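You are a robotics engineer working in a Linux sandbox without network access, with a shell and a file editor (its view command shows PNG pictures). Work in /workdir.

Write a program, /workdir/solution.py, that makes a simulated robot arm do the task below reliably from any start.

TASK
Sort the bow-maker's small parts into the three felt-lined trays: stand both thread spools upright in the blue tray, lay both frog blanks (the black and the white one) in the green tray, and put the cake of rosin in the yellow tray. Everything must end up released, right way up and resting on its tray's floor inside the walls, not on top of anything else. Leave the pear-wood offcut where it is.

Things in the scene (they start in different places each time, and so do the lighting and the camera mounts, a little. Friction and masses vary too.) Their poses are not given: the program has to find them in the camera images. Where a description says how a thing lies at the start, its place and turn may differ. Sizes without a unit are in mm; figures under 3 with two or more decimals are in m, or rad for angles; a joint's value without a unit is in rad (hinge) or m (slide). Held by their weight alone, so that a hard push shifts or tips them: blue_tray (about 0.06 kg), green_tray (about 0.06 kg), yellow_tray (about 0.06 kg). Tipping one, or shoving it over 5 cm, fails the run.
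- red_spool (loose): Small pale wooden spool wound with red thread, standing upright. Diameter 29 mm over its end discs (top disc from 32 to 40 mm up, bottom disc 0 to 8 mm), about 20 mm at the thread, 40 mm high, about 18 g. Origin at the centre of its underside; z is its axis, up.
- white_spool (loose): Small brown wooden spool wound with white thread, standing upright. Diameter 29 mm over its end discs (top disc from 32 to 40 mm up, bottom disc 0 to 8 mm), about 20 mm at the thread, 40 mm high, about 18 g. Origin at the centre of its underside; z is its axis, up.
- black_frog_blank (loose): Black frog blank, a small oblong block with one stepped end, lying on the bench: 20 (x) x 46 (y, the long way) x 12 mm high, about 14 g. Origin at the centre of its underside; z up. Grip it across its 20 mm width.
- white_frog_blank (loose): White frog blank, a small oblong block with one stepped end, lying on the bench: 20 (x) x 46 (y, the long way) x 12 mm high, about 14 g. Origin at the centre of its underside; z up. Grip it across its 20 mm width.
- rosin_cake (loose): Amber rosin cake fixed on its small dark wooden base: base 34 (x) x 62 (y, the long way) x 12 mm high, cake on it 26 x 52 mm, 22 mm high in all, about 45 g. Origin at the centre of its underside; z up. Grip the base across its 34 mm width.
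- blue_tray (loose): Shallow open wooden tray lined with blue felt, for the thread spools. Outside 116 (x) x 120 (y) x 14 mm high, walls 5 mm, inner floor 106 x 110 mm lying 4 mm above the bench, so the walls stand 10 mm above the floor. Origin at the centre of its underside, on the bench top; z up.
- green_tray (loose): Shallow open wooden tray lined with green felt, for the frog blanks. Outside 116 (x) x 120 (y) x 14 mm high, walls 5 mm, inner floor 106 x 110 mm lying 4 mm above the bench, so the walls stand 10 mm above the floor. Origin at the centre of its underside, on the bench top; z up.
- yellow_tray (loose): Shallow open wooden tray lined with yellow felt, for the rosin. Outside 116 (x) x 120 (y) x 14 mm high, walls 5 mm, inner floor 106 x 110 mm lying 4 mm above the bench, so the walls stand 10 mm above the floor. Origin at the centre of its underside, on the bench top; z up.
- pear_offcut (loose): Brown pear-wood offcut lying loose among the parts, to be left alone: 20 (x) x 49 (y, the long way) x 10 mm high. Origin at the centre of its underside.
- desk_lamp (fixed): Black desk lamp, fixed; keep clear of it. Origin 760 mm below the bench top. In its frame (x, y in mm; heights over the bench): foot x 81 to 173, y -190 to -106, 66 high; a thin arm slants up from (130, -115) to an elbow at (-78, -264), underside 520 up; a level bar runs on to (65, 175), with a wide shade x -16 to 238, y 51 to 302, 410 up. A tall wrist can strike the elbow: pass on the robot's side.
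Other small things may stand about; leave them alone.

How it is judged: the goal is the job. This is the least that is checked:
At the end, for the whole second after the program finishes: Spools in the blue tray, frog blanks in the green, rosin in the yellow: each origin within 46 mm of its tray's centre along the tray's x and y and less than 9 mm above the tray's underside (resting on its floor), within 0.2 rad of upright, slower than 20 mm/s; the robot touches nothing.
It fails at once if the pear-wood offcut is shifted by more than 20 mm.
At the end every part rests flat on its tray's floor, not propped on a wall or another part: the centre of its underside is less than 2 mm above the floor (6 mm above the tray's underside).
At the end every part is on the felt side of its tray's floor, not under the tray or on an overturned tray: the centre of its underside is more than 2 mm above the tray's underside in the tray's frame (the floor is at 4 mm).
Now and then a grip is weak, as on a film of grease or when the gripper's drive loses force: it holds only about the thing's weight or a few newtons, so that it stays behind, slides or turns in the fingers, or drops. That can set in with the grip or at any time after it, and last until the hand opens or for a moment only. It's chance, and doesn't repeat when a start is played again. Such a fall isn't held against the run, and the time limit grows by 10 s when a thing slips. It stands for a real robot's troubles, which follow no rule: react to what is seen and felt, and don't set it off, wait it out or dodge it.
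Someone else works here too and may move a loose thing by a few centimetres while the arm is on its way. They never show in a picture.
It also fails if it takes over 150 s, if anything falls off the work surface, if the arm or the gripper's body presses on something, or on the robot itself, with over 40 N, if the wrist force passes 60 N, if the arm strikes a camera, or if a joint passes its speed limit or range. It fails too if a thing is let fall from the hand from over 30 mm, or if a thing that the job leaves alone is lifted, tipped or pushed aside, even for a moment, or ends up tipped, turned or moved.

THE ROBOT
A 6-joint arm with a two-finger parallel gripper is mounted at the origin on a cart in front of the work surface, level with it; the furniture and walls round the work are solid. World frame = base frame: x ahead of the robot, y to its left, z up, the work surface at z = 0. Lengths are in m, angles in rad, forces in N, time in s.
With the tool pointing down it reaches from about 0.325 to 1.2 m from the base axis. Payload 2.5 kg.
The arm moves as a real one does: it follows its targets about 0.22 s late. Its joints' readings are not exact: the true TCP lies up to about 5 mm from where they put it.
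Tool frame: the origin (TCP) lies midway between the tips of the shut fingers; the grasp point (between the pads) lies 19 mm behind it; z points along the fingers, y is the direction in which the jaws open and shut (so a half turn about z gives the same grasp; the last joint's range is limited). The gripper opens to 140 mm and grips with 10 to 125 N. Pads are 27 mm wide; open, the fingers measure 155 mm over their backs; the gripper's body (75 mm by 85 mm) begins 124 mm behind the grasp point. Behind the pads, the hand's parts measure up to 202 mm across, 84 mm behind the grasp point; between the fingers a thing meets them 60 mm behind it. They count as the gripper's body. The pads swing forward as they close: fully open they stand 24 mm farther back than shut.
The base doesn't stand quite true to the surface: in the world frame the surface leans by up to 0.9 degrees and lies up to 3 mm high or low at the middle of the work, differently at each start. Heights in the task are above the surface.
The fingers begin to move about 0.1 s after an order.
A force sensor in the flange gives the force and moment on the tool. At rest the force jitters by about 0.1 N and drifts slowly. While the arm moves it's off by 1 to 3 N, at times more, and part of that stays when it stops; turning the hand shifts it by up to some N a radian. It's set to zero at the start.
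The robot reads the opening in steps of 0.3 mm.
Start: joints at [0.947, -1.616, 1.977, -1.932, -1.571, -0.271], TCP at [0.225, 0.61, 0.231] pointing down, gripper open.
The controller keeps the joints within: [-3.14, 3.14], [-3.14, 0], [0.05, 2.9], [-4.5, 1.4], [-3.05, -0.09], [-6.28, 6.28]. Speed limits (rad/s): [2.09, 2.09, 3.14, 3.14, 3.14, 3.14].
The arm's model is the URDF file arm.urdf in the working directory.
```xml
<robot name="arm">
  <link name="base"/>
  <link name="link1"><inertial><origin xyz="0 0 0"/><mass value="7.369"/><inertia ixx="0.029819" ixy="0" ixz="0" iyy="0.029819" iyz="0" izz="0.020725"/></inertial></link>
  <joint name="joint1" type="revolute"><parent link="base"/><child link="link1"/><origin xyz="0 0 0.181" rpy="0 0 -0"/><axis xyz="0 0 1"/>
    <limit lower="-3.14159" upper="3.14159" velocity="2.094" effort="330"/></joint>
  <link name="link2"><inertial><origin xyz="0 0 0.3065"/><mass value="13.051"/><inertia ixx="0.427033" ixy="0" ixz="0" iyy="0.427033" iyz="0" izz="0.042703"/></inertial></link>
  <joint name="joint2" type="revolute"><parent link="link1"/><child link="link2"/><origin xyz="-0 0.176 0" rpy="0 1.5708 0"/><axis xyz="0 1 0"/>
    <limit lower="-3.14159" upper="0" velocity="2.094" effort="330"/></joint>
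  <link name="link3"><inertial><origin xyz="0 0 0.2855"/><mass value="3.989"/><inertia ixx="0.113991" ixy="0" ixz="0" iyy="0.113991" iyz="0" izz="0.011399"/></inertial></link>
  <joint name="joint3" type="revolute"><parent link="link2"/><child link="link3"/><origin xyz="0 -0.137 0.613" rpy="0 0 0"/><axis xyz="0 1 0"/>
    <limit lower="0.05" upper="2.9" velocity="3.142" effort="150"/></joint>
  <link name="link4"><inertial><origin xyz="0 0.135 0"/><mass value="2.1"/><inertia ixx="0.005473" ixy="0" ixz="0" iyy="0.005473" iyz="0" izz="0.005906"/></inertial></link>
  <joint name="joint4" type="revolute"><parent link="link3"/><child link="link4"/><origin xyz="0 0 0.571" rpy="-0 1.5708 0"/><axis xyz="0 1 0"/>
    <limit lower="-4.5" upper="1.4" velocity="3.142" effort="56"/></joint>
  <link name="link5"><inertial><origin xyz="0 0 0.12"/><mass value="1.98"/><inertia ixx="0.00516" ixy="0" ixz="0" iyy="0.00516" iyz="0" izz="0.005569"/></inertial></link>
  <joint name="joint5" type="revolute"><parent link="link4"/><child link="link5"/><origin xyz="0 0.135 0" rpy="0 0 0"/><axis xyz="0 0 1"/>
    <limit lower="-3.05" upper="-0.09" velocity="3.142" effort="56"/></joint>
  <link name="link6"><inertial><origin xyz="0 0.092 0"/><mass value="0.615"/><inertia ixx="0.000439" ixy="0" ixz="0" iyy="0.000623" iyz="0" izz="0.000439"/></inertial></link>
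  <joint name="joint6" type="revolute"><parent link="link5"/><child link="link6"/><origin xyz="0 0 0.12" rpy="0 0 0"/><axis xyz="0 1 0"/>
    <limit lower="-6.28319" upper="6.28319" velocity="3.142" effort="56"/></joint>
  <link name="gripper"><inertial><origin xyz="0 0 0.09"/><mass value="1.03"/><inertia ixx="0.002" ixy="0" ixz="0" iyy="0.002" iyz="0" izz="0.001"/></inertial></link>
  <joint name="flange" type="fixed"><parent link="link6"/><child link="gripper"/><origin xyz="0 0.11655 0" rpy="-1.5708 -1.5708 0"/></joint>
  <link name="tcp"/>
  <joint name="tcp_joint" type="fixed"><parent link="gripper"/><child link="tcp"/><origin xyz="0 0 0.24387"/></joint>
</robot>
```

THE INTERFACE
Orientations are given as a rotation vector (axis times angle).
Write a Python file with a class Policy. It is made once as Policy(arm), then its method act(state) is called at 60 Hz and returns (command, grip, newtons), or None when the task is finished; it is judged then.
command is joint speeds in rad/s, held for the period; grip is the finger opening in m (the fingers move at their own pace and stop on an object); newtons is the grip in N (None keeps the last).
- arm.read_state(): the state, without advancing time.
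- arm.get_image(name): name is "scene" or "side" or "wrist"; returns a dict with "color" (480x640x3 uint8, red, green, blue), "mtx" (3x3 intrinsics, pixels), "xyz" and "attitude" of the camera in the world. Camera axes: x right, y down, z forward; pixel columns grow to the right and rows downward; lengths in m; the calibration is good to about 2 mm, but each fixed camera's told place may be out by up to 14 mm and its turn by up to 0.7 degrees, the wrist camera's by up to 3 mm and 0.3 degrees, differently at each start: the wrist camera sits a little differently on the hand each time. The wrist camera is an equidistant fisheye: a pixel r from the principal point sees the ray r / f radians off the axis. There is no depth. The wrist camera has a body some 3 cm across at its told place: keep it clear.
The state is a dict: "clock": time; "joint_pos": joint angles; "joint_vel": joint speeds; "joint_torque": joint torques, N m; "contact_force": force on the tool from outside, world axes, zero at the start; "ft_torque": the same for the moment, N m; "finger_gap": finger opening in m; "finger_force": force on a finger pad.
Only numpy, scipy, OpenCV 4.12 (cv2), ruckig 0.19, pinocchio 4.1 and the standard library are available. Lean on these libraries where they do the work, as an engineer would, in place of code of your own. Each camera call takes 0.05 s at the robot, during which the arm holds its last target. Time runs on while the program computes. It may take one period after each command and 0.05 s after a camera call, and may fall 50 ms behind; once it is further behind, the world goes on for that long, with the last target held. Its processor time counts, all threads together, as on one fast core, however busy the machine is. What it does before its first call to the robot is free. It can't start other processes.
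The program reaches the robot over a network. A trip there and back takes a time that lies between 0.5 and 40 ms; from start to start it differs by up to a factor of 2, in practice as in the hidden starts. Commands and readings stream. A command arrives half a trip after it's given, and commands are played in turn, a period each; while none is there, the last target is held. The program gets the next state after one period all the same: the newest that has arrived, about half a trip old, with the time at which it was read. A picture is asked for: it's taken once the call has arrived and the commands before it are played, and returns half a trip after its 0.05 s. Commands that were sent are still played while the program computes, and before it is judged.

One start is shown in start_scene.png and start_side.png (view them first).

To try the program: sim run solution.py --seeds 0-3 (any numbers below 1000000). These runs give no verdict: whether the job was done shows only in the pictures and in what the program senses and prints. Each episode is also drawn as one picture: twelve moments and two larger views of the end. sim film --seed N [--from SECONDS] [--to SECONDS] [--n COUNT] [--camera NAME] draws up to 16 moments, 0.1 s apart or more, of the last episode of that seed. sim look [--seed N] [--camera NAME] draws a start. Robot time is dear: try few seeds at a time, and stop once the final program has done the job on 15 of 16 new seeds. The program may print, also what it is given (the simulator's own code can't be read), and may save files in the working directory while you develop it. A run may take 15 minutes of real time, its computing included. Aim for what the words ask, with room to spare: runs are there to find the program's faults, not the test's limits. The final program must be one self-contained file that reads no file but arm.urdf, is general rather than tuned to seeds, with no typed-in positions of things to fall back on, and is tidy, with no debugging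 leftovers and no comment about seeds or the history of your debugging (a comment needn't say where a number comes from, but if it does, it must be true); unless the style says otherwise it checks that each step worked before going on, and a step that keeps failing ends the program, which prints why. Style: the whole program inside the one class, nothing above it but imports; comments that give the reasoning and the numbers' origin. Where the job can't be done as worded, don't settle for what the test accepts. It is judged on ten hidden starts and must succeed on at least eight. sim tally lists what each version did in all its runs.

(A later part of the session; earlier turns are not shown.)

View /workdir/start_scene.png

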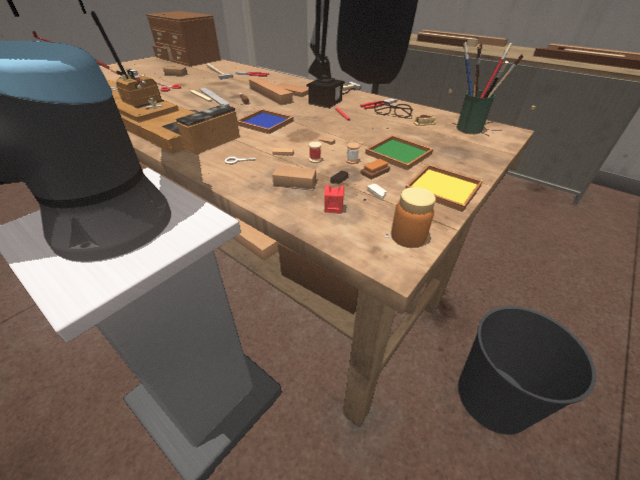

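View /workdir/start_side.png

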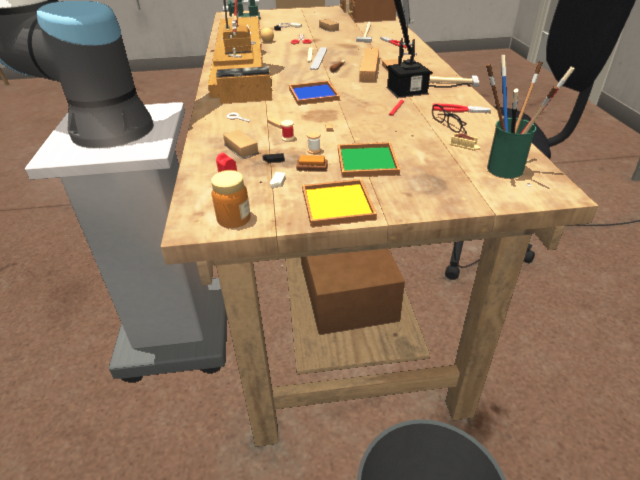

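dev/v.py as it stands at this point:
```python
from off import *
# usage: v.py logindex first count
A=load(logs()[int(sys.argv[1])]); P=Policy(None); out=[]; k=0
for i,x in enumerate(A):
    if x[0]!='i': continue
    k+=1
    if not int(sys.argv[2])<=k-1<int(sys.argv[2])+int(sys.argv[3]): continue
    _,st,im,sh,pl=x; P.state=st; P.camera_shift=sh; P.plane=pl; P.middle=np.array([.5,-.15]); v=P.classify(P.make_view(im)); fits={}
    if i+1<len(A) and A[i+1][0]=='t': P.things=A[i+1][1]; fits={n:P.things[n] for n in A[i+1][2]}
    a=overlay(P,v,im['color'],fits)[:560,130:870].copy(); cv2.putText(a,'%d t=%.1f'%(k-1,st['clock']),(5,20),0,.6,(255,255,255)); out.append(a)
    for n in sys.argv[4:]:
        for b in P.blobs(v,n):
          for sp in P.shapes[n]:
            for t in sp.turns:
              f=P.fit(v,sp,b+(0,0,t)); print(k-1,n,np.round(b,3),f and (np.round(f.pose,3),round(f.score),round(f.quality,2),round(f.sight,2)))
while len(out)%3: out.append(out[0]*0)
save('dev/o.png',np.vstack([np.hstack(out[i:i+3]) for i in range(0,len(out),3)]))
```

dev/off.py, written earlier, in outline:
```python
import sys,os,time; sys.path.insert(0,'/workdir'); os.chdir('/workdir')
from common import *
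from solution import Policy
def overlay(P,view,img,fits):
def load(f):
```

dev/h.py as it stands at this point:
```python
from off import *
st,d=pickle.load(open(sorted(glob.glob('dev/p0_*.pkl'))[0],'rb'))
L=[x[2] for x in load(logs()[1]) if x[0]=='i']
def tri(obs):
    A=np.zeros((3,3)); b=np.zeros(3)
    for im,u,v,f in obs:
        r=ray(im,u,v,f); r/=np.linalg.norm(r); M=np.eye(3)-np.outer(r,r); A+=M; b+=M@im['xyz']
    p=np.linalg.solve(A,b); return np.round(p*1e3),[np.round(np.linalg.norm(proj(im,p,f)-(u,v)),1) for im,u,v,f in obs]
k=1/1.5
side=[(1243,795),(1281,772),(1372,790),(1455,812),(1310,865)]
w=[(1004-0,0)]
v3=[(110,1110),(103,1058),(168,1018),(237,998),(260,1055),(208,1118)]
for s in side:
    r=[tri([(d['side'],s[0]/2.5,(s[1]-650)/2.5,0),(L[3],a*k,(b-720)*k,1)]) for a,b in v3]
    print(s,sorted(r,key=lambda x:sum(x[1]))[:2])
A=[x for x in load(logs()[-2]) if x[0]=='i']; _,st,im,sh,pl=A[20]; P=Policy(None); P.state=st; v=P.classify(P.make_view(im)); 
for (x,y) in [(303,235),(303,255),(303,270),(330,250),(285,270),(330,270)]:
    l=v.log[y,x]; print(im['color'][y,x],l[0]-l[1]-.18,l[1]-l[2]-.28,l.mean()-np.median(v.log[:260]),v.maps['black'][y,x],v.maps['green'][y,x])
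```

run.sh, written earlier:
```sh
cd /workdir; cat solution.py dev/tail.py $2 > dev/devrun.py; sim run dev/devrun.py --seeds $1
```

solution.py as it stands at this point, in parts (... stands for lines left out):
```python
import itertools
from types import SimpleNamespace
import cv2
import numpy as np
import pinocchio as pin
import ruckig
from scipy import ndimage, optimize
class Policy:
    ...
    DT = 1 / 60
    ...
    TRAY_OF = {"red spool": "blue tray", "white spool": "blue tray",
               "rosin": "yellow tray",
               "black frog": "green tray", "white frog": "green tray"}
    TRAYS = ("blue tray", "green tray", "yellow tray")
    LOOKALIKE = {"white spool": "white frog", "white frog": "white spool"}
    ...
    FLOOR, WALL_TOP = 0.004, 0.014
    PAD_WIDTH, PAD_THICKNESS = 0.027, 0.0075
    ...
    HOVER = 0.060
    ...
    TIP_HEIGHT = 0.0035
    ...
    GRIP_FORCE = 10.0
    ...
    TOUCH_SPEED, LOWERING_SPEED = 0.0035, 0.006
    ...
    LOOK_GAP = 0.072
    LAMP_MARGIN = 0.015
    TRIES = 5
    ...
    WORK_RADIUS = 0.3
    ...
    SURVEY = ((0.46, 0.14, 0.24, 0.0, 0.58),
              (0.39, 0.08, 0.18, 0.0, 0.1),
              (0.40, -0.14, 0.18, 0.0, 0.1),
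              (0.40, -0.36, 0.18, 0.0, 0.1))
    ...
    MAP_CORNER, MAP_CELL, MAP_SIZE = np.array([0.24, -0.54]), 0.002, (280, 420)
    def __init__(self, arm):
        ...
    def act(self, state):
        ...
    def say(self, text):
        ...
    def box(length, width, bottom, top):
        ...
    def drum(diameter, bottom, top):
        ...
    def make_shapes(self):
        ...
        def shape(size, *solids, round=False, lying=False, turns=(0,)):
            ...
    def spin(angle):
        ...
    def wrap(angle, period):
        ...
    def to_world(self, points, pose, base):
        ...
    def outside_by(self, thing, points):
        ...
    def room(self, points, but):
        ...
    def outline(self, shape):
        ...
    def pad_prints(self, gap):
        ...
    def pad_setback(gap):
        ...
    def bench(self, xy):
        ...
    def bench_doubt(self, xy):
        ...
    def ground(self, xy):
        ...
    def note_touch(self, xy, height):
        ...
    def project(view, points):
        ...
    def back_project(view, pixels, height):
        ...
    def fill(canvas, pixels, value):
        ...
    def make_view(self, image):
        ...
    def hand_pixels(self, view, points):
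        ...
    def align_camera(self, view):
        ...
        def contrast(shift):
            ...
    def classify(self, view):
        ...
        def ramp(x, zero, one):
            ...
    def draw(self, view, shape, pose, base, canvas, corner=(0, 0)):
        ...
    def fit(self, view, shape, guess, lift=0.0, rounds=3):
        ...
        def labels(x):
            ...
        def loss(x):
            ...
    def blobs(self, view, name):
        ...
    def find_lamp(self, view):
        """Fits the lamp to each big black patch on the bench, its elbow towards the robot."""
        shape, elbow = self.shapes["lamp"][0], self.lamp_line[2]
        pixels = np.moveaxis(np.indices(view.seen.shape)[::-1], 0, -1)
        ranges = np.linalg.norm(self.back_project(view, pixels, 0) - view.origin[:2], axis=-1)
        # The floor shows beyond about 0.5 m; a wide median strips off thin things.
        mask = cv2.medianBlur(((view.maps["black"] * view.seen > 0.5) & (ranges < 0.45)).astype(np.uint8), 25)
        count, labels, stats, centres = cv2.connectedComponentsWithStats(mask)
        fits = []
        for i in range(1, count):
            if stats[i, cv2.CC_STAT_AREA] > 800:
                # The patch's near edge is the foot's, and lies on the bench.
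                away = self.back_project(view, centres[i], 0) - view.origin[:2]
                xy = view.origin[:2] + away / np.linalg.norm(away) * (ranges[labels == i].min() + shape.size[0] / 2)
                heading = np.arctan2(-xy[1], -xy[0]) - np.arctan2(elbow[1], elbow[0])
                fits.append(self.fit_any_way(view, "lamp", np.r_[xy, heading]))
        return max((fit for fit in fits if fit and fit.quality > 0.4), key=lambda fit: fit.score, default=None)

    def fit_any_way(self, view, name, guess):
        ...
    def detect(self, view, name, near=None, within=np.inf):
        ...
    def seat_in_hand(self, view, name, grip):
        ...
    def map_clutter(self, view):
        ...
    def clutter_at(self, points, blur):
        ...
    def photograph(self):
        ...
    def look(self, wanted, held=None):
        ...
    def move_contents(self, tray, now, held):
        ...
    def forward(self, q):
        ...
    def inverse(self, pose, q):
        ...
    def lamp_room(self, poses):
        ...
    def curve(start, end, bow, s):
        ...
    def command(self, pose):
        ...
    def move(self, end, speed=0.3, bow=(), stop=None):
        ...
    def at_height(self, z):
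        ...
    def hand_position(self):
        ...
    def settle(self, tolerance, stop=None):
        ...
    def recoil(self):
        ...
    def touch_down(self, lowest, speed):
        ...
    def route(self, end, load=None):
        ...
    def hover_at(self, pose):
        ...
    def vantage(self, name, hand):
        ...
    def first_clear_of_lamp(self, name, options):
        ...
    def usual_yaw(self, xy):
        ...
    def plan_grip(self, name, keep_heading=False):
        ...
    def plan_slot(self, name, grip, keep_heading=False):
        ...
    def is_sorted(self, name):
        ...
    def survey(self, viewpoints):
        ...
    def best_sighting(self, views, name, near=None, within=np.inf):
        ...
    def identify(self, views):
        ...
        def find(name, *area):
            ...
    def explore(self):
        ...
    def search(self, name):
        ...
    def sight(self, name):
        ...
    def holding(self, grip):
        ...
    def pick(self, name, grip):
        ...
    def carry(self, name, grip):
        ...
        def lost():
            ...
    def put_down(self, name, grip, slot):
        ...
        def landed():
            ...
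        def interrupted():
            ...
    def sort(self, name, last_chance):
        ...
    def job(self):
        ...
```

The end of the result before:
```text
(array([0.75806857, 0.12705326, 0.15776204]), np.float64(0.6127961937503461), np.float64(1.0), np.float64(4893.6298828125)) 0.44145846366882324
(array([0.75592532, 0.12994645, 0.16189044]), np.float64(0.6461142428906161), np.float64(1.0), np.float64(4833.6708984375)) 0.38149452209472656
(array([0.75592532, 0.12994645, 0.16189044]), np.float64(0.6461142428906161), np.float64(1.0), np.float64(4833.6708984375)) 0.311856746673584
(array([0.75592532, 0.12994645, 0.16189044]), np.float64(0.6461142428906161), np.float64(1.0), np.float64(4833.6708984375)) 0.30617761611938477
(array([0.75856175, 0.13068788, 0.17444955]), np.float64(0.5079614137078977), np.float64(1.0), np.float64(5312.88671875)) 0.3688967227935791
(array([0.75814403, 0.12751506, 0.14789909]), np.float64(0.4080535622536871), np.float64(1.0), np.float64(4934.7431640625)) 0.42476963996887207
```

```bash
cd /workdir; sed -i 's/if fit and fit.quality > 0.4), key=lambda fit: fit.score/if fit and fit.quality > 0.2), key=lambda fit: fit.score/' solution.py; time sh dev/run.sh 5-10 > dev/out1.txt; grep -v -E 'touch|gap [0-9.]+ F|is in its tray$' dev/out1.txt | cut -c1-260
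```

```text
seed 5: ran (78.6 s, 1.38 s of it while the program computed)
  peaks (forces smoothed over 0.04 s; joint_speed as a share of its limit): {'wrist_N': 22.19, 'joint_speed': 0.42}
  printed:
    dev/log/1799219304150.pkl
       7.2 s     cam [-2.3 -1.2  0.2] lamp [596. -15. 530.] blue tray(462 -400 q0.90) green tray(510 94 q0.96) yellow tray(621 -279 q0.96) red spool(504 -133 q0.92) white spool(428 -48 q0.76) rosin(404 -145 q0.93) black frog(445 -248 q0.97) white frog(505 -289
      10.7 s     look red spool(504 -136 101 q0.89 s1.00)
      10.7 s     pick red spool yaw 0 gap 45 cost 0.03 doubtful False
      20.4 s     look blue tray(460 -402 177 q0.59 s0.55)
      20.4 s     seat -0.9 -> -0.5 room 18.5
      25.9 s     look red spool(482 -403 99 q0.84 s1.00)
      27.9 s     look white spool(429 -49 97 q0.72 s1.00)
      27.9 s     pick white spool yaw 0 gap 45 cost 0.00 doubtful False
      35.8 s     look blue tray(460 -401 177 q0.68 s0.78)
      36.5 s     look blue tray(459 -401 177 q0.69 s0.79)
      36.5 s     seat -0.1 -> -0.7 room 16.1
      40.8 s     look white spool(437 -400 96 q0.75 s1.00)
      42.9 s     look rosin(403 -147 75 q0.92 s1.00)
      42.9 s     pick rosin yaw 75 gap 50 cost 0.11 doubtful False
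      49.5 s     look yellow tray(622 -280 86 q0.53 s0.69)
      49.5 s     seat -0.5 -> 0.0 room 22.0
      53.3 s     look rosin(623 -281 178 q0.92 s1.00)
      54.8 s     look black frog(444 -247 134 q0.97 s1.00)
      54.8 s     pick black frog yaw -46 gap 36 cost 0.07 doubtful False
      61.6 s     look green tray(509 94 173 q0.79 s0.59)
      61.6 s     seat 0.1 -> 0.4 room 7.5
      65.0 s     look black frog(511 117 173 q0.91 s1.00)
      67.2 s     look white frog(505 -290 146 q0.95 s1.00)
      67.2 s     pick white frog yaw -34 gap 36 cost 0.06 doubtful False
      73.8 s     look green tray(508 93 173 q0.71 s0.58)
      73.8 s     seat -0.6 -> -0.4 room 7.5
      77.1 s     look white frog(506 71 172 q0.94 s1.00)
      77.1 s  all five parts are in their trays
seed 6: ran (73.76 s, 1.06 s of it while the program computed)
  peaks (forces smoothed over 0.04 s; joint_speed as a share of its limit): {'wrist_N': 20.62, 'joint_speed': 0.55}
  printed:
    dev/log/1799219304283.pkl
       7.3 s     cam [ 0.2 -1.3  3.6] lamp [598. -15. 530.] blue tray(480 -402 q0.95) green tray(478 112 q0.97) yellow tray(626 -210 q0.93) red spool(494 -299 q0.93) white spool(523 -221 q0.90) rosin(439 -219 q0.90) black frog(435 -35 q0.92) white frog(435 -11
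      10.1 s     look red spool(491 -299 71 q0.88 s1.00)
      10.1 s     pick red spool yaw -30 gap 45 cost 0.04 doubtful False
      18.4 s     look blue tray(480 -404 89 q0.62 s0.57)
      18.4 s     seat 0.5 -> 0.5 room 16.5
      22.9 s     look red spool(503 -404 100 q0.84 s1.00)
      24.4 s     look white spool(520 -220 97 q0.80 s1.00)
      24.4 s     pick white spool yaw 0 gap 45 cost 0.00 doubtful False
      31.3 s     look blue tray(477 -403 179 q0.69 s0.79)
      31.3 s     seat -0.1 -> -0.6 room 18.5
      35.6 s     look white spool(455 -403 98 q0.71 s1.00)
      37.1 s     look rosin(438 -218 164 q0.93 s1.00)
      37.1 s     pick rosin yaw -16 gap 50 cost 0.02 doubtful False
      44.6 s     look yellow tray(623 -211 97 q0.52 s0.68)
      44.6 s     seat -0.6 -> -0.2 room 22.0
      48.2 s     look rosin(624 -211 6 q0.92 s1.00)
      50.2 s     look black frog(436 -37 93 q0.93 s1.00)
      50.2 s     pick black frog yaw -87 gap 36 cost 0.13 doubtful False
      57.0 s     look green tray(477 112 178 q0.80 s0.60)
      57.0 s     seat -0.3 -> -0.4 room 7.5
      60.4 s     look black frog(477 134 178 q0.88 s1.00)
      62.4 s     look white frog(435 -114 84 q0.97 s1.00)
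      62.4 s     pick white frog yaw 84 gap 36 cost 0.12 doubtful False
      68.8 s     look green tray(477 110 178 q0.71 s0.59)
      68.8 s     seat -0.2 -> 0.3 room 7.5
      72.3 s     look white frog(476 89 358 q0.96 s1.00)
      72.3 s  all five parts are in their trays
seed 7: ran (76.16 s, 1.03 s of it while the program computed)
  peaks (forces smoothed over 0.04 s; joint_speed as a share of its limit): {'wrist_N': 20.15, 'joint_speed': 0.53}
  printed:
    dev/log/1799219303983.pkl
       7.2 s     cam [0.1 0.2 2.4] lamp [597. -14. 530.] blue tray(457 -392 q0.93) green tray(656 -263 q0.87) yellow tray(493 118 q0.97) red spool(418 -282 q0.93) white spool(475 -81 q0.82) rosin(440 5 q0.90) black frog(493 -205 q0.89) white frog(550 -176 q0.9
       9.7 s     look red spool(417 -283 101 q0.88 s1.00)
       9.7 s     pick red spool yaw 0 gap 45 cost 0.00 doubtful False
      18.8 s     look blue tray(457 -394 86 q0.59 s0.57)
      18.8 s     seat -0.4 -> 0.0 room 16.5
      23.4 s     look red spool(479 -397 95 q0.80 s1.00)
      25.4 s     look white spool(473 -82 99 q0.89 s1.00)
      25.4 s     pick white spool yaw 0 gap 45 cost 0.00 doubtful False
      32.9 s     look blue tray(454 -393 176 q0.68 s0.79)
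      32.9 s     seat 0.8 -> 0.3 room 17.9
      37.2 s     look white spool(433 -392 98 q0.76 s1.00)
      39.4 s     look rosin(440 6 12 q0.92 s1.00)
      39.4 s     pick rosin yaw 12 gap 50 cost 0.02 doubtful False
      45.1 s     look yellow tray(494 116 87 q0.53 s0.69)
      45.1 s     seat -0.6 -> -0.0 room 22.0
      48.7 s     look rosin(494 117 177 q0.91 s1.00)
      50.6 s     look black frog(491 -206 18 q0.97 s1.00)
      50.6 s     pick black frog yaw 18 gap 36 cost 0.03 doubtful False
      58.3 s     look green tray(655 -265 187 q0.79 s0.61)
      58.3 s     seat 0.1 -> -0.4 room 7.5
      61.8 s     look black frog(652 -243 187 q0.92 s1.00)
      63.8 s     look white frog(549 -178 124 q0.88 s1.00)
      63.8 s     pick white frog yaw -56 gap 36 cost 0.08 doubtful False
      70.8 s     look green tray(654 -266 186 q0.69 s0.66)
      70.8 s     seat -0.1 -> -0.3 room 7.5
      74.7 s     look white frog(669 -286 7 q0.87 s1.00)
      74.7 s  all five parts are in their trays
seed 8: ran (79.33 s, 1.08 s of it while the program computed)
  peaks (forces smoothed over 0.04 s; joint_speed as a share of its limit): {'wrist_N': 26.54, 'joint_speed': 0.49}; upsets: ['red_spool was moved 16 mm at 9.3 s']
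  printed:
    dev/log/1799219304488.pkl
       7.2 s     cam [0.8 0.4 2.1] lamp [595. -15. 530.] blue tray(506 162 q0.93) green tray(498 -394 q0.96) yellow tray(650 -220 q0.94) red spool(545 -203 q0.93) white spool(409 -144 q0.76) rosin(443 -41 q0.93) black frog(421 52 q0.94) white frog(433 -276 q0.
      10.3 s     look red spool(553 -189 88 q0.85 s1.00)
      11.0 s     look red spool(553 -190 98 q0.85 s1.00)
      11.0 s     pick red spool yaw 0 gap 45 cost 0.00 doubtful False
      20.9 s     look blue tray(509 161 95 q0.62 s0.58)
      20.9 s     seat -0.2 -> -0.0 room 16.5
      26.1 s     look red spool(530 163 100 q0.86 s1.00)
      28.1 s     look white spool(408 -145 87 q0.82 s1.00)
      28.1 s     pick white spool yaw -10 gap 45 cost 0.01 doubtful False
      35.8 s     look blue tray(506 162 186 q0.68 s0.79)
      35.8 s     seat 0.2 -> -0.3 room 17.7
      40.1 s     look white spool(484 160 100 q0.66 s1.00)
      41.8 s     look rosin(442 -42 30 q0.91 s1.00)
      41.8 s     pick rosin yaw 30 gap 50 cost 0.04 doubtful False
      49.9 s     look yellow tray(649 -221 86 q0.53 s0.68)
      49.9 s     seat -0.1 -> -0.4 room 22.0
      53.5 s     look rosin(649 -221 176 q0.93 s1.00)
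      56.5 s     look black frog(422 52 12 q0.97 s1.00)
      56.5 s     pick black frog yaw 12 gap 36 cost 0.02 doubtful False
      63.7 s     look green tray(497 -394 178 q0.79 s0.59)
      63.7 s     seat -0.6 -> -0.1 room 7.5
      66.1 s     look black frog(497 -373 359 q0.90 s1.00)
      67.7 s     look white frog(433 -276 108 q0.91 s1.00)
      67.7 s     pick white frog yaw -72 gap 36 cost 0.10 doubtful False
      74.4 s     look green tray(497 -395 179 q0.69 s0.61)
      74.4 s     seat -0.2 -> 0.4 room 7.5
      77.9 s     look white frog(496 -418 178 q0.76 s1.00)
      77.9 s  all five parts are in their trays
seed 9: ran (8.88 s, 0.26 s of it while the program computed)
  peaks (forces smoothed over 0.04 s; joint_speed as a share of its limit): {'wrist_N': 1.85, 'joint_speed': 0.42}
  printed:
    dev/log/1799219579657.pkl
       7.2 s  giving up: cannot find the red spool
seed 10: ran (76.28 s, 0.92 s of it while the program computed)
  peaks (forces smoothed over 0.04 s; joint_speed as a share of its limit): {'wrist_N': 18.64, 'joint_speed': 0.58}
  printed:
    dev/log/1799219582898.pkl
       7.3 s     cam [ 1.5  1.6 -0.3] lamp [599. -15. 530.] blue tray(483 -364 q0.94) green tray(659 -213 q0.85) yellow tray(487 92 q0.98) red spool(472 -52 q0.93) white spool(551 -262 q0.91) rosin(425 -145 q0.95) black frog(502 -194 q0.88) white frog(430 -227
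      10.5 s     look red spool(470 -53 98 q0.93 s1.00)
      10.5 s     pick red spool yaw 0 gap 45 cost 0.00 doubtful False
      19.8 s     look blue tray(484 -366 85 q0.59 s0.57)
      19.8 s     seat 0.4 -> 0.6 room 16.5
      25.7 s     look red spool(505 -368 92 q0.90 s1.00)
      26.9 s     look white spool(547 -263 97 q0.78 s1.00)
      26.9 s     pick white spool yaw 0 gap 45 cost 0.00 doubtful False
      33.2 s     look blue tray(483 -365 265 q0.68 s0.81)
      33.2 s     seat -0.1 -> -0.2 room 15.7
      36.8 s     look white spool(460 -364 94 q0.74 s1.00)
      38.5 s     look rosin(424 -146 160 q0.94 s1.00)
      38.5 s     pick rosin yaw -20 gap 50 cost 0.03 doubtful False
      44.8 s     look yellow tray(486 91 178 q0.52 s0.68)
      44.8 s     seat -0.1 -> -0.8 room 22.5
      49.0 s     look rosin(485 91 177 q0.92 s1.00)
      51.0 s     look black frog(500 -198 99 q0.95 s1.00)
      51.0 s     pick black frog yaw -81 gap 36 cost 0.11 doubtful False
      57.1 s     look green tray(658 -215 187 q0.77 s0.59)
      57.1 s     seat -0.6 -> -0.5 room 7.5
      60.7 s     look black frog(656 -193 8 q0.92 s1.00)
      64.0 s     look white frog(428 -229 67 q0.93 s1.00)
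      64.0 s     pick white frog yaw 67 gap 36 cost 0.24 doubtful False
      72.3 s     look green tray(656 -216 97 q0.68 s0.63)
      72.3 s     seat 5.3 -> 5.1 room 9.5
      74.8 s     look white frog(659 -238 188 q0.97 s1.00)
      74.8 s  all five parts are in their trays
seed 5 drawn, picture: /workdir/pics/film_22_5.png
seed 6 drawn, picture: /workdir/pics/film_22_6.png
seed 7 drawn, picture: /workdir/pics/film_22_7.png
seed 8 drawn, picture: /workdir/pics/film_22_8.png
seed 9 drawn, picture: /workdir/pics/film_22_9.png
seed 10 drawn, picture: /workdir/pics/film_22_10.png
6 run

real	9m21.980s
user	0m0.093s
sys	0m0.044s
```

```bash
cd /workdir; grep -E 'touch' dev/out1.txt | awk '{printf "%s:%s/%s  ",$1,$4,$6} END{print ""}'; python3 dev/v.py -2 2 3 'red spool' | grep -v 'float64(0.0'; cat > dev/rel.py <<'E'
from off import *
for f in logs()[-int(sys.argv[1]):]:
    A=load(f); S=[x for x in A if x[0]=='s']; pl=[x for x in A if x[0]=='i'][-1][4]; out=[]
    for a,b in zip(S,S[1:]):
        if 'put_down' in a[4] and 'put_down' not in b[4]:
            i=[k for k,x in enumerate(S) if x is a][0]; F=[x[1]['contact_force'][2] for x in S[i-20:i+15]]
            out.append('%.1f z%.1f dF%.0f'%(a[1]['clock'],fk(a[1]['joint_pos'])[0][2]*1e3,max(F)-F[0]))
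    print(f[-10:],out)
E
python3 dev/rel.py 6
```

View /workdir/dev/o.png

```text
16.3:-2.2/9.5  24.2:-3.9/6.1  31.1:0.3/3.0  39.1:-0.3/2.2  45.3:0.0/1.8  52.1:-0.5/2.8  57.2:0.0/1.3  63.7:-0.3/2.2  69.5:0.1/1.2  75.8:-0.3/1.5  15.0:1.1/9.9  21.1:-0.7/3.1  27.6:-0.0/2.6  33.8:0.5/2.1  39.6:0.6/2.4  47.0:-0.6/2.8  53.0:0.1/2.6  59.1:-0.5/2.3  64.7:0.2/1.3  70.9:-0.2/1.5  15.4:-2.2/10.0  21.7:-1.2/3.6  28.5:1.7/4.4  35.5:-0.6/1.8  41.9:-0.1/2.3  47.5:-0.1/2.1  52.9:0.2/1.4  60.6:0.7/3.3  66.2:0.1/1.3  73.4:-3.5/1.9  16.4:-1.2/9.5  24.4:-0.8/7.8  31.3:0.8/3.7  38.4:-0.1/2.0  44.0:0.3/1.5  52.2:-0.6/2.6  58.8:0.1/1.5  70.3:-0.2/1.8  76.6:-0.3/1.8  15.3:1.3/9.8  23.9:-5.4/6.9  29.4:1.8/2.1  35.1:2.4/2.2  40.9:0.9/1.9  47.7:-2.5/2.3  53.2:0.9/1.2  59.3:-0.4/2.7  66.1:1.0/1.4  
2 red spool [0.251 0.496 1.696] (array([0.242, 0.501, 1.696]), 77, np.float64(0.45), np.float64(0.46))
2 red spool [0.251 0.496 1.696] (array([0.241, 0.489, 1.721]), 38, np.float64(0.51), np.float64(0.19))
2 red spool [0.251 0.496 1.696] None
2 red spool [0.251 0.496 1.696] (array([0.241, 0.488, 4.79 ]), 37, np.float64(0.52), np.float64(0.19))
2 red spool [0.251 0.496 1.696] (array([0.237, 0.494, 4.426]), 26, np.float64(0.39), np.float64(0.27))
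2 red spool [0.25  0.579 1.705] None
2 red spool [0.25  0.579 1.705] None
2 red spool [0.25  0.579 1.705] None
2 red spool [0.25  0.579 1.705] (array([0.237, 0.599, 4.583]), -21, np.float64(0.14), np.float64(0.61))
2 red spool [ 0.673 -0.005  1.037] (array([ 0.689, -0.007,  1.037]), 12, np.float64(0.55), np.float64(0.19))
2 red spool [ 0.673 -0.005  1.037] (array([ 0.688, -0.009,  1.185]), 31, np.float64(0.62), np.float64(0.24))
2 red spool [ 0.673 -0.005  1.037] (array([ 0.689, -0.004,  1.178]), 36, np.float64(0.71), np.float64(0.18))
2 red spool [ 0.673 -0.005  1.037] (array([ 0.678, -0.005,  2.735]), -211, np.float64(0.44), np.float64(0.56))
2 red spool [ 0.673 -0.005  1.037] (array([ 0.689, -0.005,  4.313]), 38, np.float64(0.7), np.float64(0.18))
3 red spool [ 0.293 -0.265  2.384] (array([ 0.281, -0.283,  2.384]), 127, np.float64(0.31), np.float64(0.4))
3 red spool [ 0.293 -0.265  2.384] (array([ 0.293, -0.272,  2.498]), 461, np.float64(0.77), np.float64(0.99))
3 red spool [ 0.293 -0.265  2.384] (array([ 0.293, -0.272,  2.349]), 456, np.float64(0.81), np.float64(0.99))
3 red spool [ 0.293 -0.265  2.384] (array([ 0.299, -0.268,  3.755]), 293, np.float64(0.59), np.float64(0.93))
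3 red spool [ 0.293 -0.265  2.384] (array([ 0.286, -0.263,  4.931]), 405, np.float64(0.67), np.float64(0.94))
3 red spool [ 0.682 -0.004  1.029] (array([0.702, 0.01 , 1.029]), 24, np.float64(0.41), np.float64(0.18))
3 red spool [ 0.682 -0.004  1.029] (array([0.705, 0.006, 1.823]), 21, np.float64(0.29), np.float64(0.14))
3 red spool [ 0.682 -0.004  1.029] None
4 red spool [ 0.299 -0.281  0.901] (array([ 0.287, -0.27 ,  0.901]), 86, np.float64(0.62), np.float64(0.29))
4 red spool [ 0.299 -0.281  0.901] (array([ 0.29 , -0.275,  0.934]), 176, np.float64(0.77), np.float64(0.52))
4 red spool [ 0.299 -0.281  0.901] (array([ 0.289, -0.275,  1.136]), 173, np.float64(0.73), np.float64(0.48))
4 red spool [ 0.299 -0.281  0.901] (array([ 0.295, -0.277,  2.038]), 119, np.float64(0.73), np.float64(0.62))
4 red spool [ 0.299 -0.281  0.901] (array([ 0.29 , -0.273,  4.053]), 175, np.float64(0.76), np.float64(0.47))
4 red spool [6.900e-01 1.000e-03 1.026e+00] (array([0.693, 0.003, 1.026]), -364, np.float64(0.17), np.float64(1.0))
4 red spool [6.900e-01 1.000e-03 1.026e+00] (array([ 0.685, -0.018,  1.736]), -288, np.float64(0.24), np.float64(1.0))
4 red spool [6.900e-01 1.000e-03 1.026e+00] (array([ 0.692, -0.002,  1.906]), -270, np.float64(0.2), np.float64(1.0))
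4 red spool [6.900e-01 1.000e-03 1.026e+00] (array([6.900e-01, 1.000e-03, 2.533e+00]), -249, np.float64(0.15), np.float64(1.0))
4 red spool [6.900e-01 1.000e-03 1.026e+00] (array([0.687, 0.004, 3.494]), -288, np.float64(0.21), np.float64(1.0))
303983.pkl ['21.7 z3.7 dF10', '35.5 z3.4 dF11', '47.5 z9.7 dF16', '60.5 z7.3 dF9', '73.4 z3.2 dF8']
304150.pkl ['24.2 z1.2 dF11', '39.0 z1.3 dF12', '52.0 z2.3 dF11', '63.7 z8.1 dF15', '75.8 z7.5 dF17']
304283.pkl ['21.1 z7.6 dF10', '33.8 z8.2 dF11', '47.0 z7.1 dF6', '59.1 z9.8 dF14', '70.9 z9.8 dF10']
304488.pkl ['24.4 z5.2 dF12', '38.3 z5.4 dF13', '52.2 z5.1 dF12', '64.8 z12.4 dF29', '76.6 z6.6 dF14']
579657.pkl []
582898.pkl ['23.9 z2.8 dF10', '35.1 z6.4 dF13', '47.7 z8.4 dF18', '59.3 z6.0 dF10', '73.5 z9.2 dF8']
```

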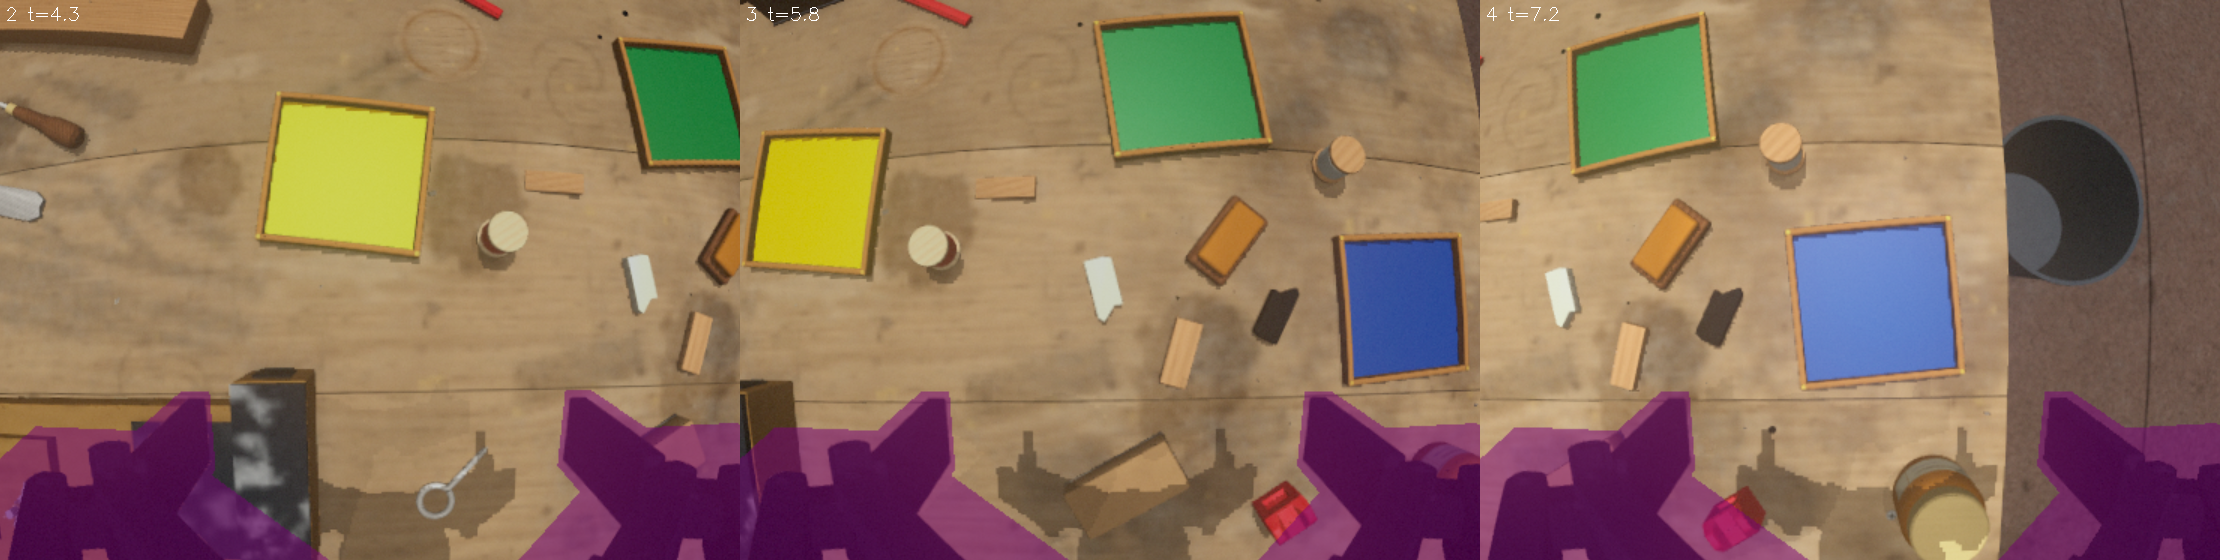

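```bash
cd /workdir; cat > dev/tr.py <<'E'
from off import *
A=load(logs()[int(sys.argv[1])]); t0,t1=map(float,sys.argv[2:4]); k=int(sys.argv[4])
for x in [x for x in A if x[0]=='s' and t0<=x[1]['clock']<=t1][::k]:
    s=x[1]; print('%.2f cmd%.1f z%.1f'%(s['clock'],x[2][2]*1e3,fk(s['joint_pos'])[0][2]*1e3),np.round(s['contact_force'],1),'gap %.1f F%.1f'%(s['finger_gap']*1e3,s['finger_force']),x[4][-28:])
E
echo seed7; python3 dev/tr.py -6 71.6 73.7 6; echo seed10;  python3 dev/tr.py -1 22 24.2 6; echo seed8; python3 dev/tr.py -3 64.2 65.2 3
cat > dev/h.py <<'E'
from off import *
A=[x for x in load(logs()[-2]) if x[0]=='i']; out=[]
for _,st,im,sh,pl in A[2:5]:
    P=Policy(None); P.state=st; v=P.classify(P.make_view(im)); u=P.project(v,np.array([.485,-.03,.02])).astype(int)
    w=np.s_[u[1]-30:u[1]+30,u[0]-30:u[0]+30]; c=im['color'][w]; l=v.log[w]; h=l[...,0]-2*l[...,1]+l[...,2]; i=np.unravel_index(h.argmax(),h.shape); print(c[i],l[i][0]-l[i][1],l[i][1]-l[i][2],np.median(v.log[:260,:,0]-v.log[:260,:,1]),np.median(v.log[:260,:,1]-v.log[:260,:,2]))
    out.append(cv2.resize(np.vstack([c,(np.dstack([v.maps['red'],v.maps['pale'],v.maps['black']])[w]*255).astype(np.uint8)]),None,fx=6,fy=6,interpolation=0))
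save('dev/o.png',np.hstack(out))
E
python3 dev/h.py
```

View /workdir/dev/o.png

```text
seed7
71.60 cmd20.0 z29.0 [-4.   0.7  0.4] gap 19.9 F1.9 sort/put_down/put_down/move
71.70 cmd14.3 z26.4 [-3.8  0.4  0.4] gap 19.9 F1.9 sort/put_down/put_down/move
71.80 cmd10.3 z22.1 [-3.4  0.4  0.8] gap 19.9 F1.9 sort/put_down/put_down/move
71.90 cmd8.7 z17.2 [-3.5  0.2 -0.2] gap 19.9 F1.9 sort/put_down/put_down/move
72.00 cmd8.6 z13.1 [-3.   0.2  0.3] gap 19.9 F1.9 ort/put_down/put_down/settle
72.10 cmd8.6 z10.6 [-3.5  0.5 -0.4] gap 19.9 F1.9 ort/put_down/put_down/settle
72.20 cmd8.6 z9.4 [-3.6 -0.6  0.2] gap 19.9 F1.9 ort/put_down/put_down/settle
72.30 cmd8.2 z8.9 [-3.3 -0.5 -0.1] gap 19.9 F1.9 put_down/put_down/touch_down
72.40 cmd7.6 z8.7 [-3.5 -0.2 -0.1] gap 19.9 F1.9 put_down/put_down/touch_down
72.50 cmd7.0 z8.3 [-3.8 -0.3  0.1] gap 19.9 F1.9 put_down/put_down/touch_down
72.60 cmd6.4 z7.9 [-3.5  0.3 -0.3] gap 19.9 F1.9 put_down/put_down/touch_down
72.70 cmd5.8 z7.3 [-3.7  0.2  0.3] gap 19.9 F1.9 put_down/put_down/touch_down
72.80 cmd5.2 z6.7 [-3.6  0.1  0.1] gap 19.9 F2.0 put_down/put_down/touch_down
72.90 cmd4.6 z6.2 [-3.5 -0.1  0.1] gap 19.9 F2.0 put_down/put_down/touch_down
73.00 cmd4.0 z5.6 [-3.5  0.2  0.3] gap 19.9 F2.0 put_down/put_down/touch_down
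73.10 cmd3.4 z5.0 [-3.6  0.1  0.3] gap 19.9 F2.1 put_down/put_down/touch_down
73.20 cmd2.8 z4.4 [-3.8  0.4  0.1] gap 19.9 F1.9 put_down/put_down/touch_down
73.30 cmd2.2 z3.8 [-3.6  0.2  0.2] gap 19.9 F1.9 put_down/put_down/touch_down
73.40 cmd4.3 z3.2 [-3.8  0.2  5. ] gap 19.9 F3.4 n/put_down/touch_down/recoil
73.50 cmd4.3 z3.2 [-3.8  0.3  6.8] gap 19.9 F3.6 sort/settle
73.60 cmd4.3 z3.5 [-3.6 -0.1  0.1] gap 30.8 F0.0 sort/settle
73.70 cmd5.0 z3.8 [-3.9  0.2 -0.4] gap 32.0 F0.0 sort/hover_at/move
seed10
22.00 cmd12.6 z14.2 [1.3 0.9 0.1] gap 27.2 F3.7 put_down/put_down/touch_down
22.10 cmd12.0 z13.6 [1.2 1.  0.2] gap 27.2 F3.7 put_down/put_down/touch_down
22.20 cmd11.4 z13.0 [ 1.4  0.8 -0.2] gap 27.2 F3.7 put_down/put_down/touch_down
22.30 cmd10.8 z12.4 [1.5 0.7 0.5] gap 27.2 F3.7 put_down/put_down/touch_down
22.40 cmd10.2 z11.8 [ 1.2  1.3 -0.2] gap 27.2 F3.7 put_down/put_down/touch_down
22.50 cmd9.6 z11.2 [ 1.6  1.1 -0. ] gap 27.2 F3.7 put_down/put_down/touch_down
22.60 cmd9.0 z10.6 [1.4 1.3 0.2] gap 27.2 F3.7 put_down/put_down/touch_down
22.70 cmd8.4 z10.0 [ 1.5  0.9 -0.2] gap 27.2 F3.7 put_down/put_down/touch_down
22.80 cmd7.8 z9.4 [ 1.6  1.  -0. ] gap 27.2 F3.7 put_down/put_down/touch_down
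22.90 cmd7.2 z8.8 [1.3 1.2 0. ] gap 27.2 F3.7 put_down/put_down/touch_down
23.00 cmd6.6 z8.2 [1.5 1.3 0.1] gap 27.2 F3.7 put_down/put_down/touch_down
23.10 cmd6.0 z7.6 [1.2 1.  0.1] gap 27.2 F3.7 put_down/put_down/touch_down
23.20 cmd5.4 z7.0 [ 1.5  1.1 -0.1] gap 27.2 F3.7 put_down/put_down/touch_down
23.30 cmd4.8 z6.4 [1.5 1.  0.1] gap 27.2 F3.7 put_down/put_down/touch_down
23.40 cmd4.2 z5.8 [1.4 1.2 0.7] gap 27.2 F3.8 put_down/put_down/touch_down
23.50 cmd3.6 z5.2 [1.4 1.5 0.8] gap 27.2 F3.9 put_down/put_down/touch_down
23.60 cmd3.0 z4.6 [1.5 1.3 0.8] gap 27.2 F3.8 put_down/put_down/touch_down
23.70 cmd2.4 z4.0 [1.6 1.7 0.5] gap 27.2 F3.8 put_down/put_down/touch_down
23.80 cmd1.8 z3.4 [1.3 1.6 0.7] gap 27.2 F3.7 put_down/put_down/touch_down
23.90 cmd2.6 z2.9 [1.4 1.8 3.9] gap 27.2 F5.1 n/put_down/touch_down/recoil
24.00 cmd3.9 z2.7 [ 1.3  1.8 11.1] gap 27.8 F6.3 sort/settle
24.10 cmd3.9 z2.9 [1.5 0.8 0.4] gap 31.4 F0.0 sort/settle
24.20 cmd4.1 z3.3 [1.2 1.1 0.2] gap 41.1 F0.0 sort/hover_at/move
seed8
64.21 cmd27.8 z30.4 [-1.2  5.4  0.2] gap 18.7 F15.2 sort/put_down/put_down/move
64.26 cmd25.8 z30.3 [-1.3  4.9  0.4] gap 18.7 F15.2 sort/put_down/put_down/move
64.31 cmd23.2 z30.0 [-1.2  5.1  0.1] gap 18.7 F15.2 sort/put_down/put_down/move
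64.36 cmd20.3 z29.4 [-1.2  4.7  0.4] gap 18.7 F15.2 sort/put_down/put_down/move
64.41 cmd17.5 z28.4 [-0.9  5.   0.1] gap 18.7 F15.2 sort/put_down/put_down/move
64.46 cmd14.8 z27.0 [-1.4  5.2  0.4] gap 18.7 F15.2 sort/put_down/put_down/move
64.51 cmd12.7 z25.1 [-0.9  4.8  0.5] gap 18.7 F15.2 sort/put_down/put_down/move
64.56 cmd11.2 z22.9 [-1.4  4.6  0.4] gap 18.7 F15.2 sort/put_down/put_down/move
64.61 cmd10.2 z20.5 [-1.   4.7 -0.1] gap 18.7 F15.2 sort/put_down/put_down/move
64.66 cmd9.9 z18.1 [-1.4  4.6  0.5] gap 18.7 F15.2 sort/put_down/put_down/move
64.71 cmd9.8 z15.9 [-1.1  4.7  0.6] gap 18.7 F15.2 sort/put_down/put_down/move
64.76 cmd9.8 z14.1 [-1.2  5.2  0.4] gap 18.7 F15.2 ort/put_down/put_down/settle
64.81 cmd11.7 z12.7 [-2.9  5.9  7. ] gap 18.7 F15.8 ort/put_down/put_down/recoil
64.86 cmd13.7 z12.2 [-5.7  9.1 24. ] gap 18.7 F17.3 sort/settle
64.91 cmd13.7 z12.1 [-7.  10.5 29.9] gap 18.7 F17.8 sort/settle
64.96 cmd13.7 z12.3 [-3.   6.4 14.9] gap 18.7 F16.6 sort/settle
65.01 cmd13.7 z12.5 [-1.7  4.9  0.2] gap 24.5 F0.0 sort/settle
65.06 cmd13.7 z12.5 [-2.   5.3  0.6] gap 31.7 F0.0 sort/hover_at/move
65.11 cmd13.9 z12.8 [-1.4  4.9  0.5] gap 32.0 F0.0 sort/hover_at/move
65.16 cmd14.9 z13.1 [-1.9  5.1  0.3] gap 32.0 F0.0 sort/hover_at/move
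[99 57 42] 0.47991705 0.32369947 0.18039179 0.2957821
[100  57  43] 0.48114204 0.2928276 0.18417883 0.29114532
[145  67  48] 0.6286926 0.3332305 0.17483377 0.24515843
```

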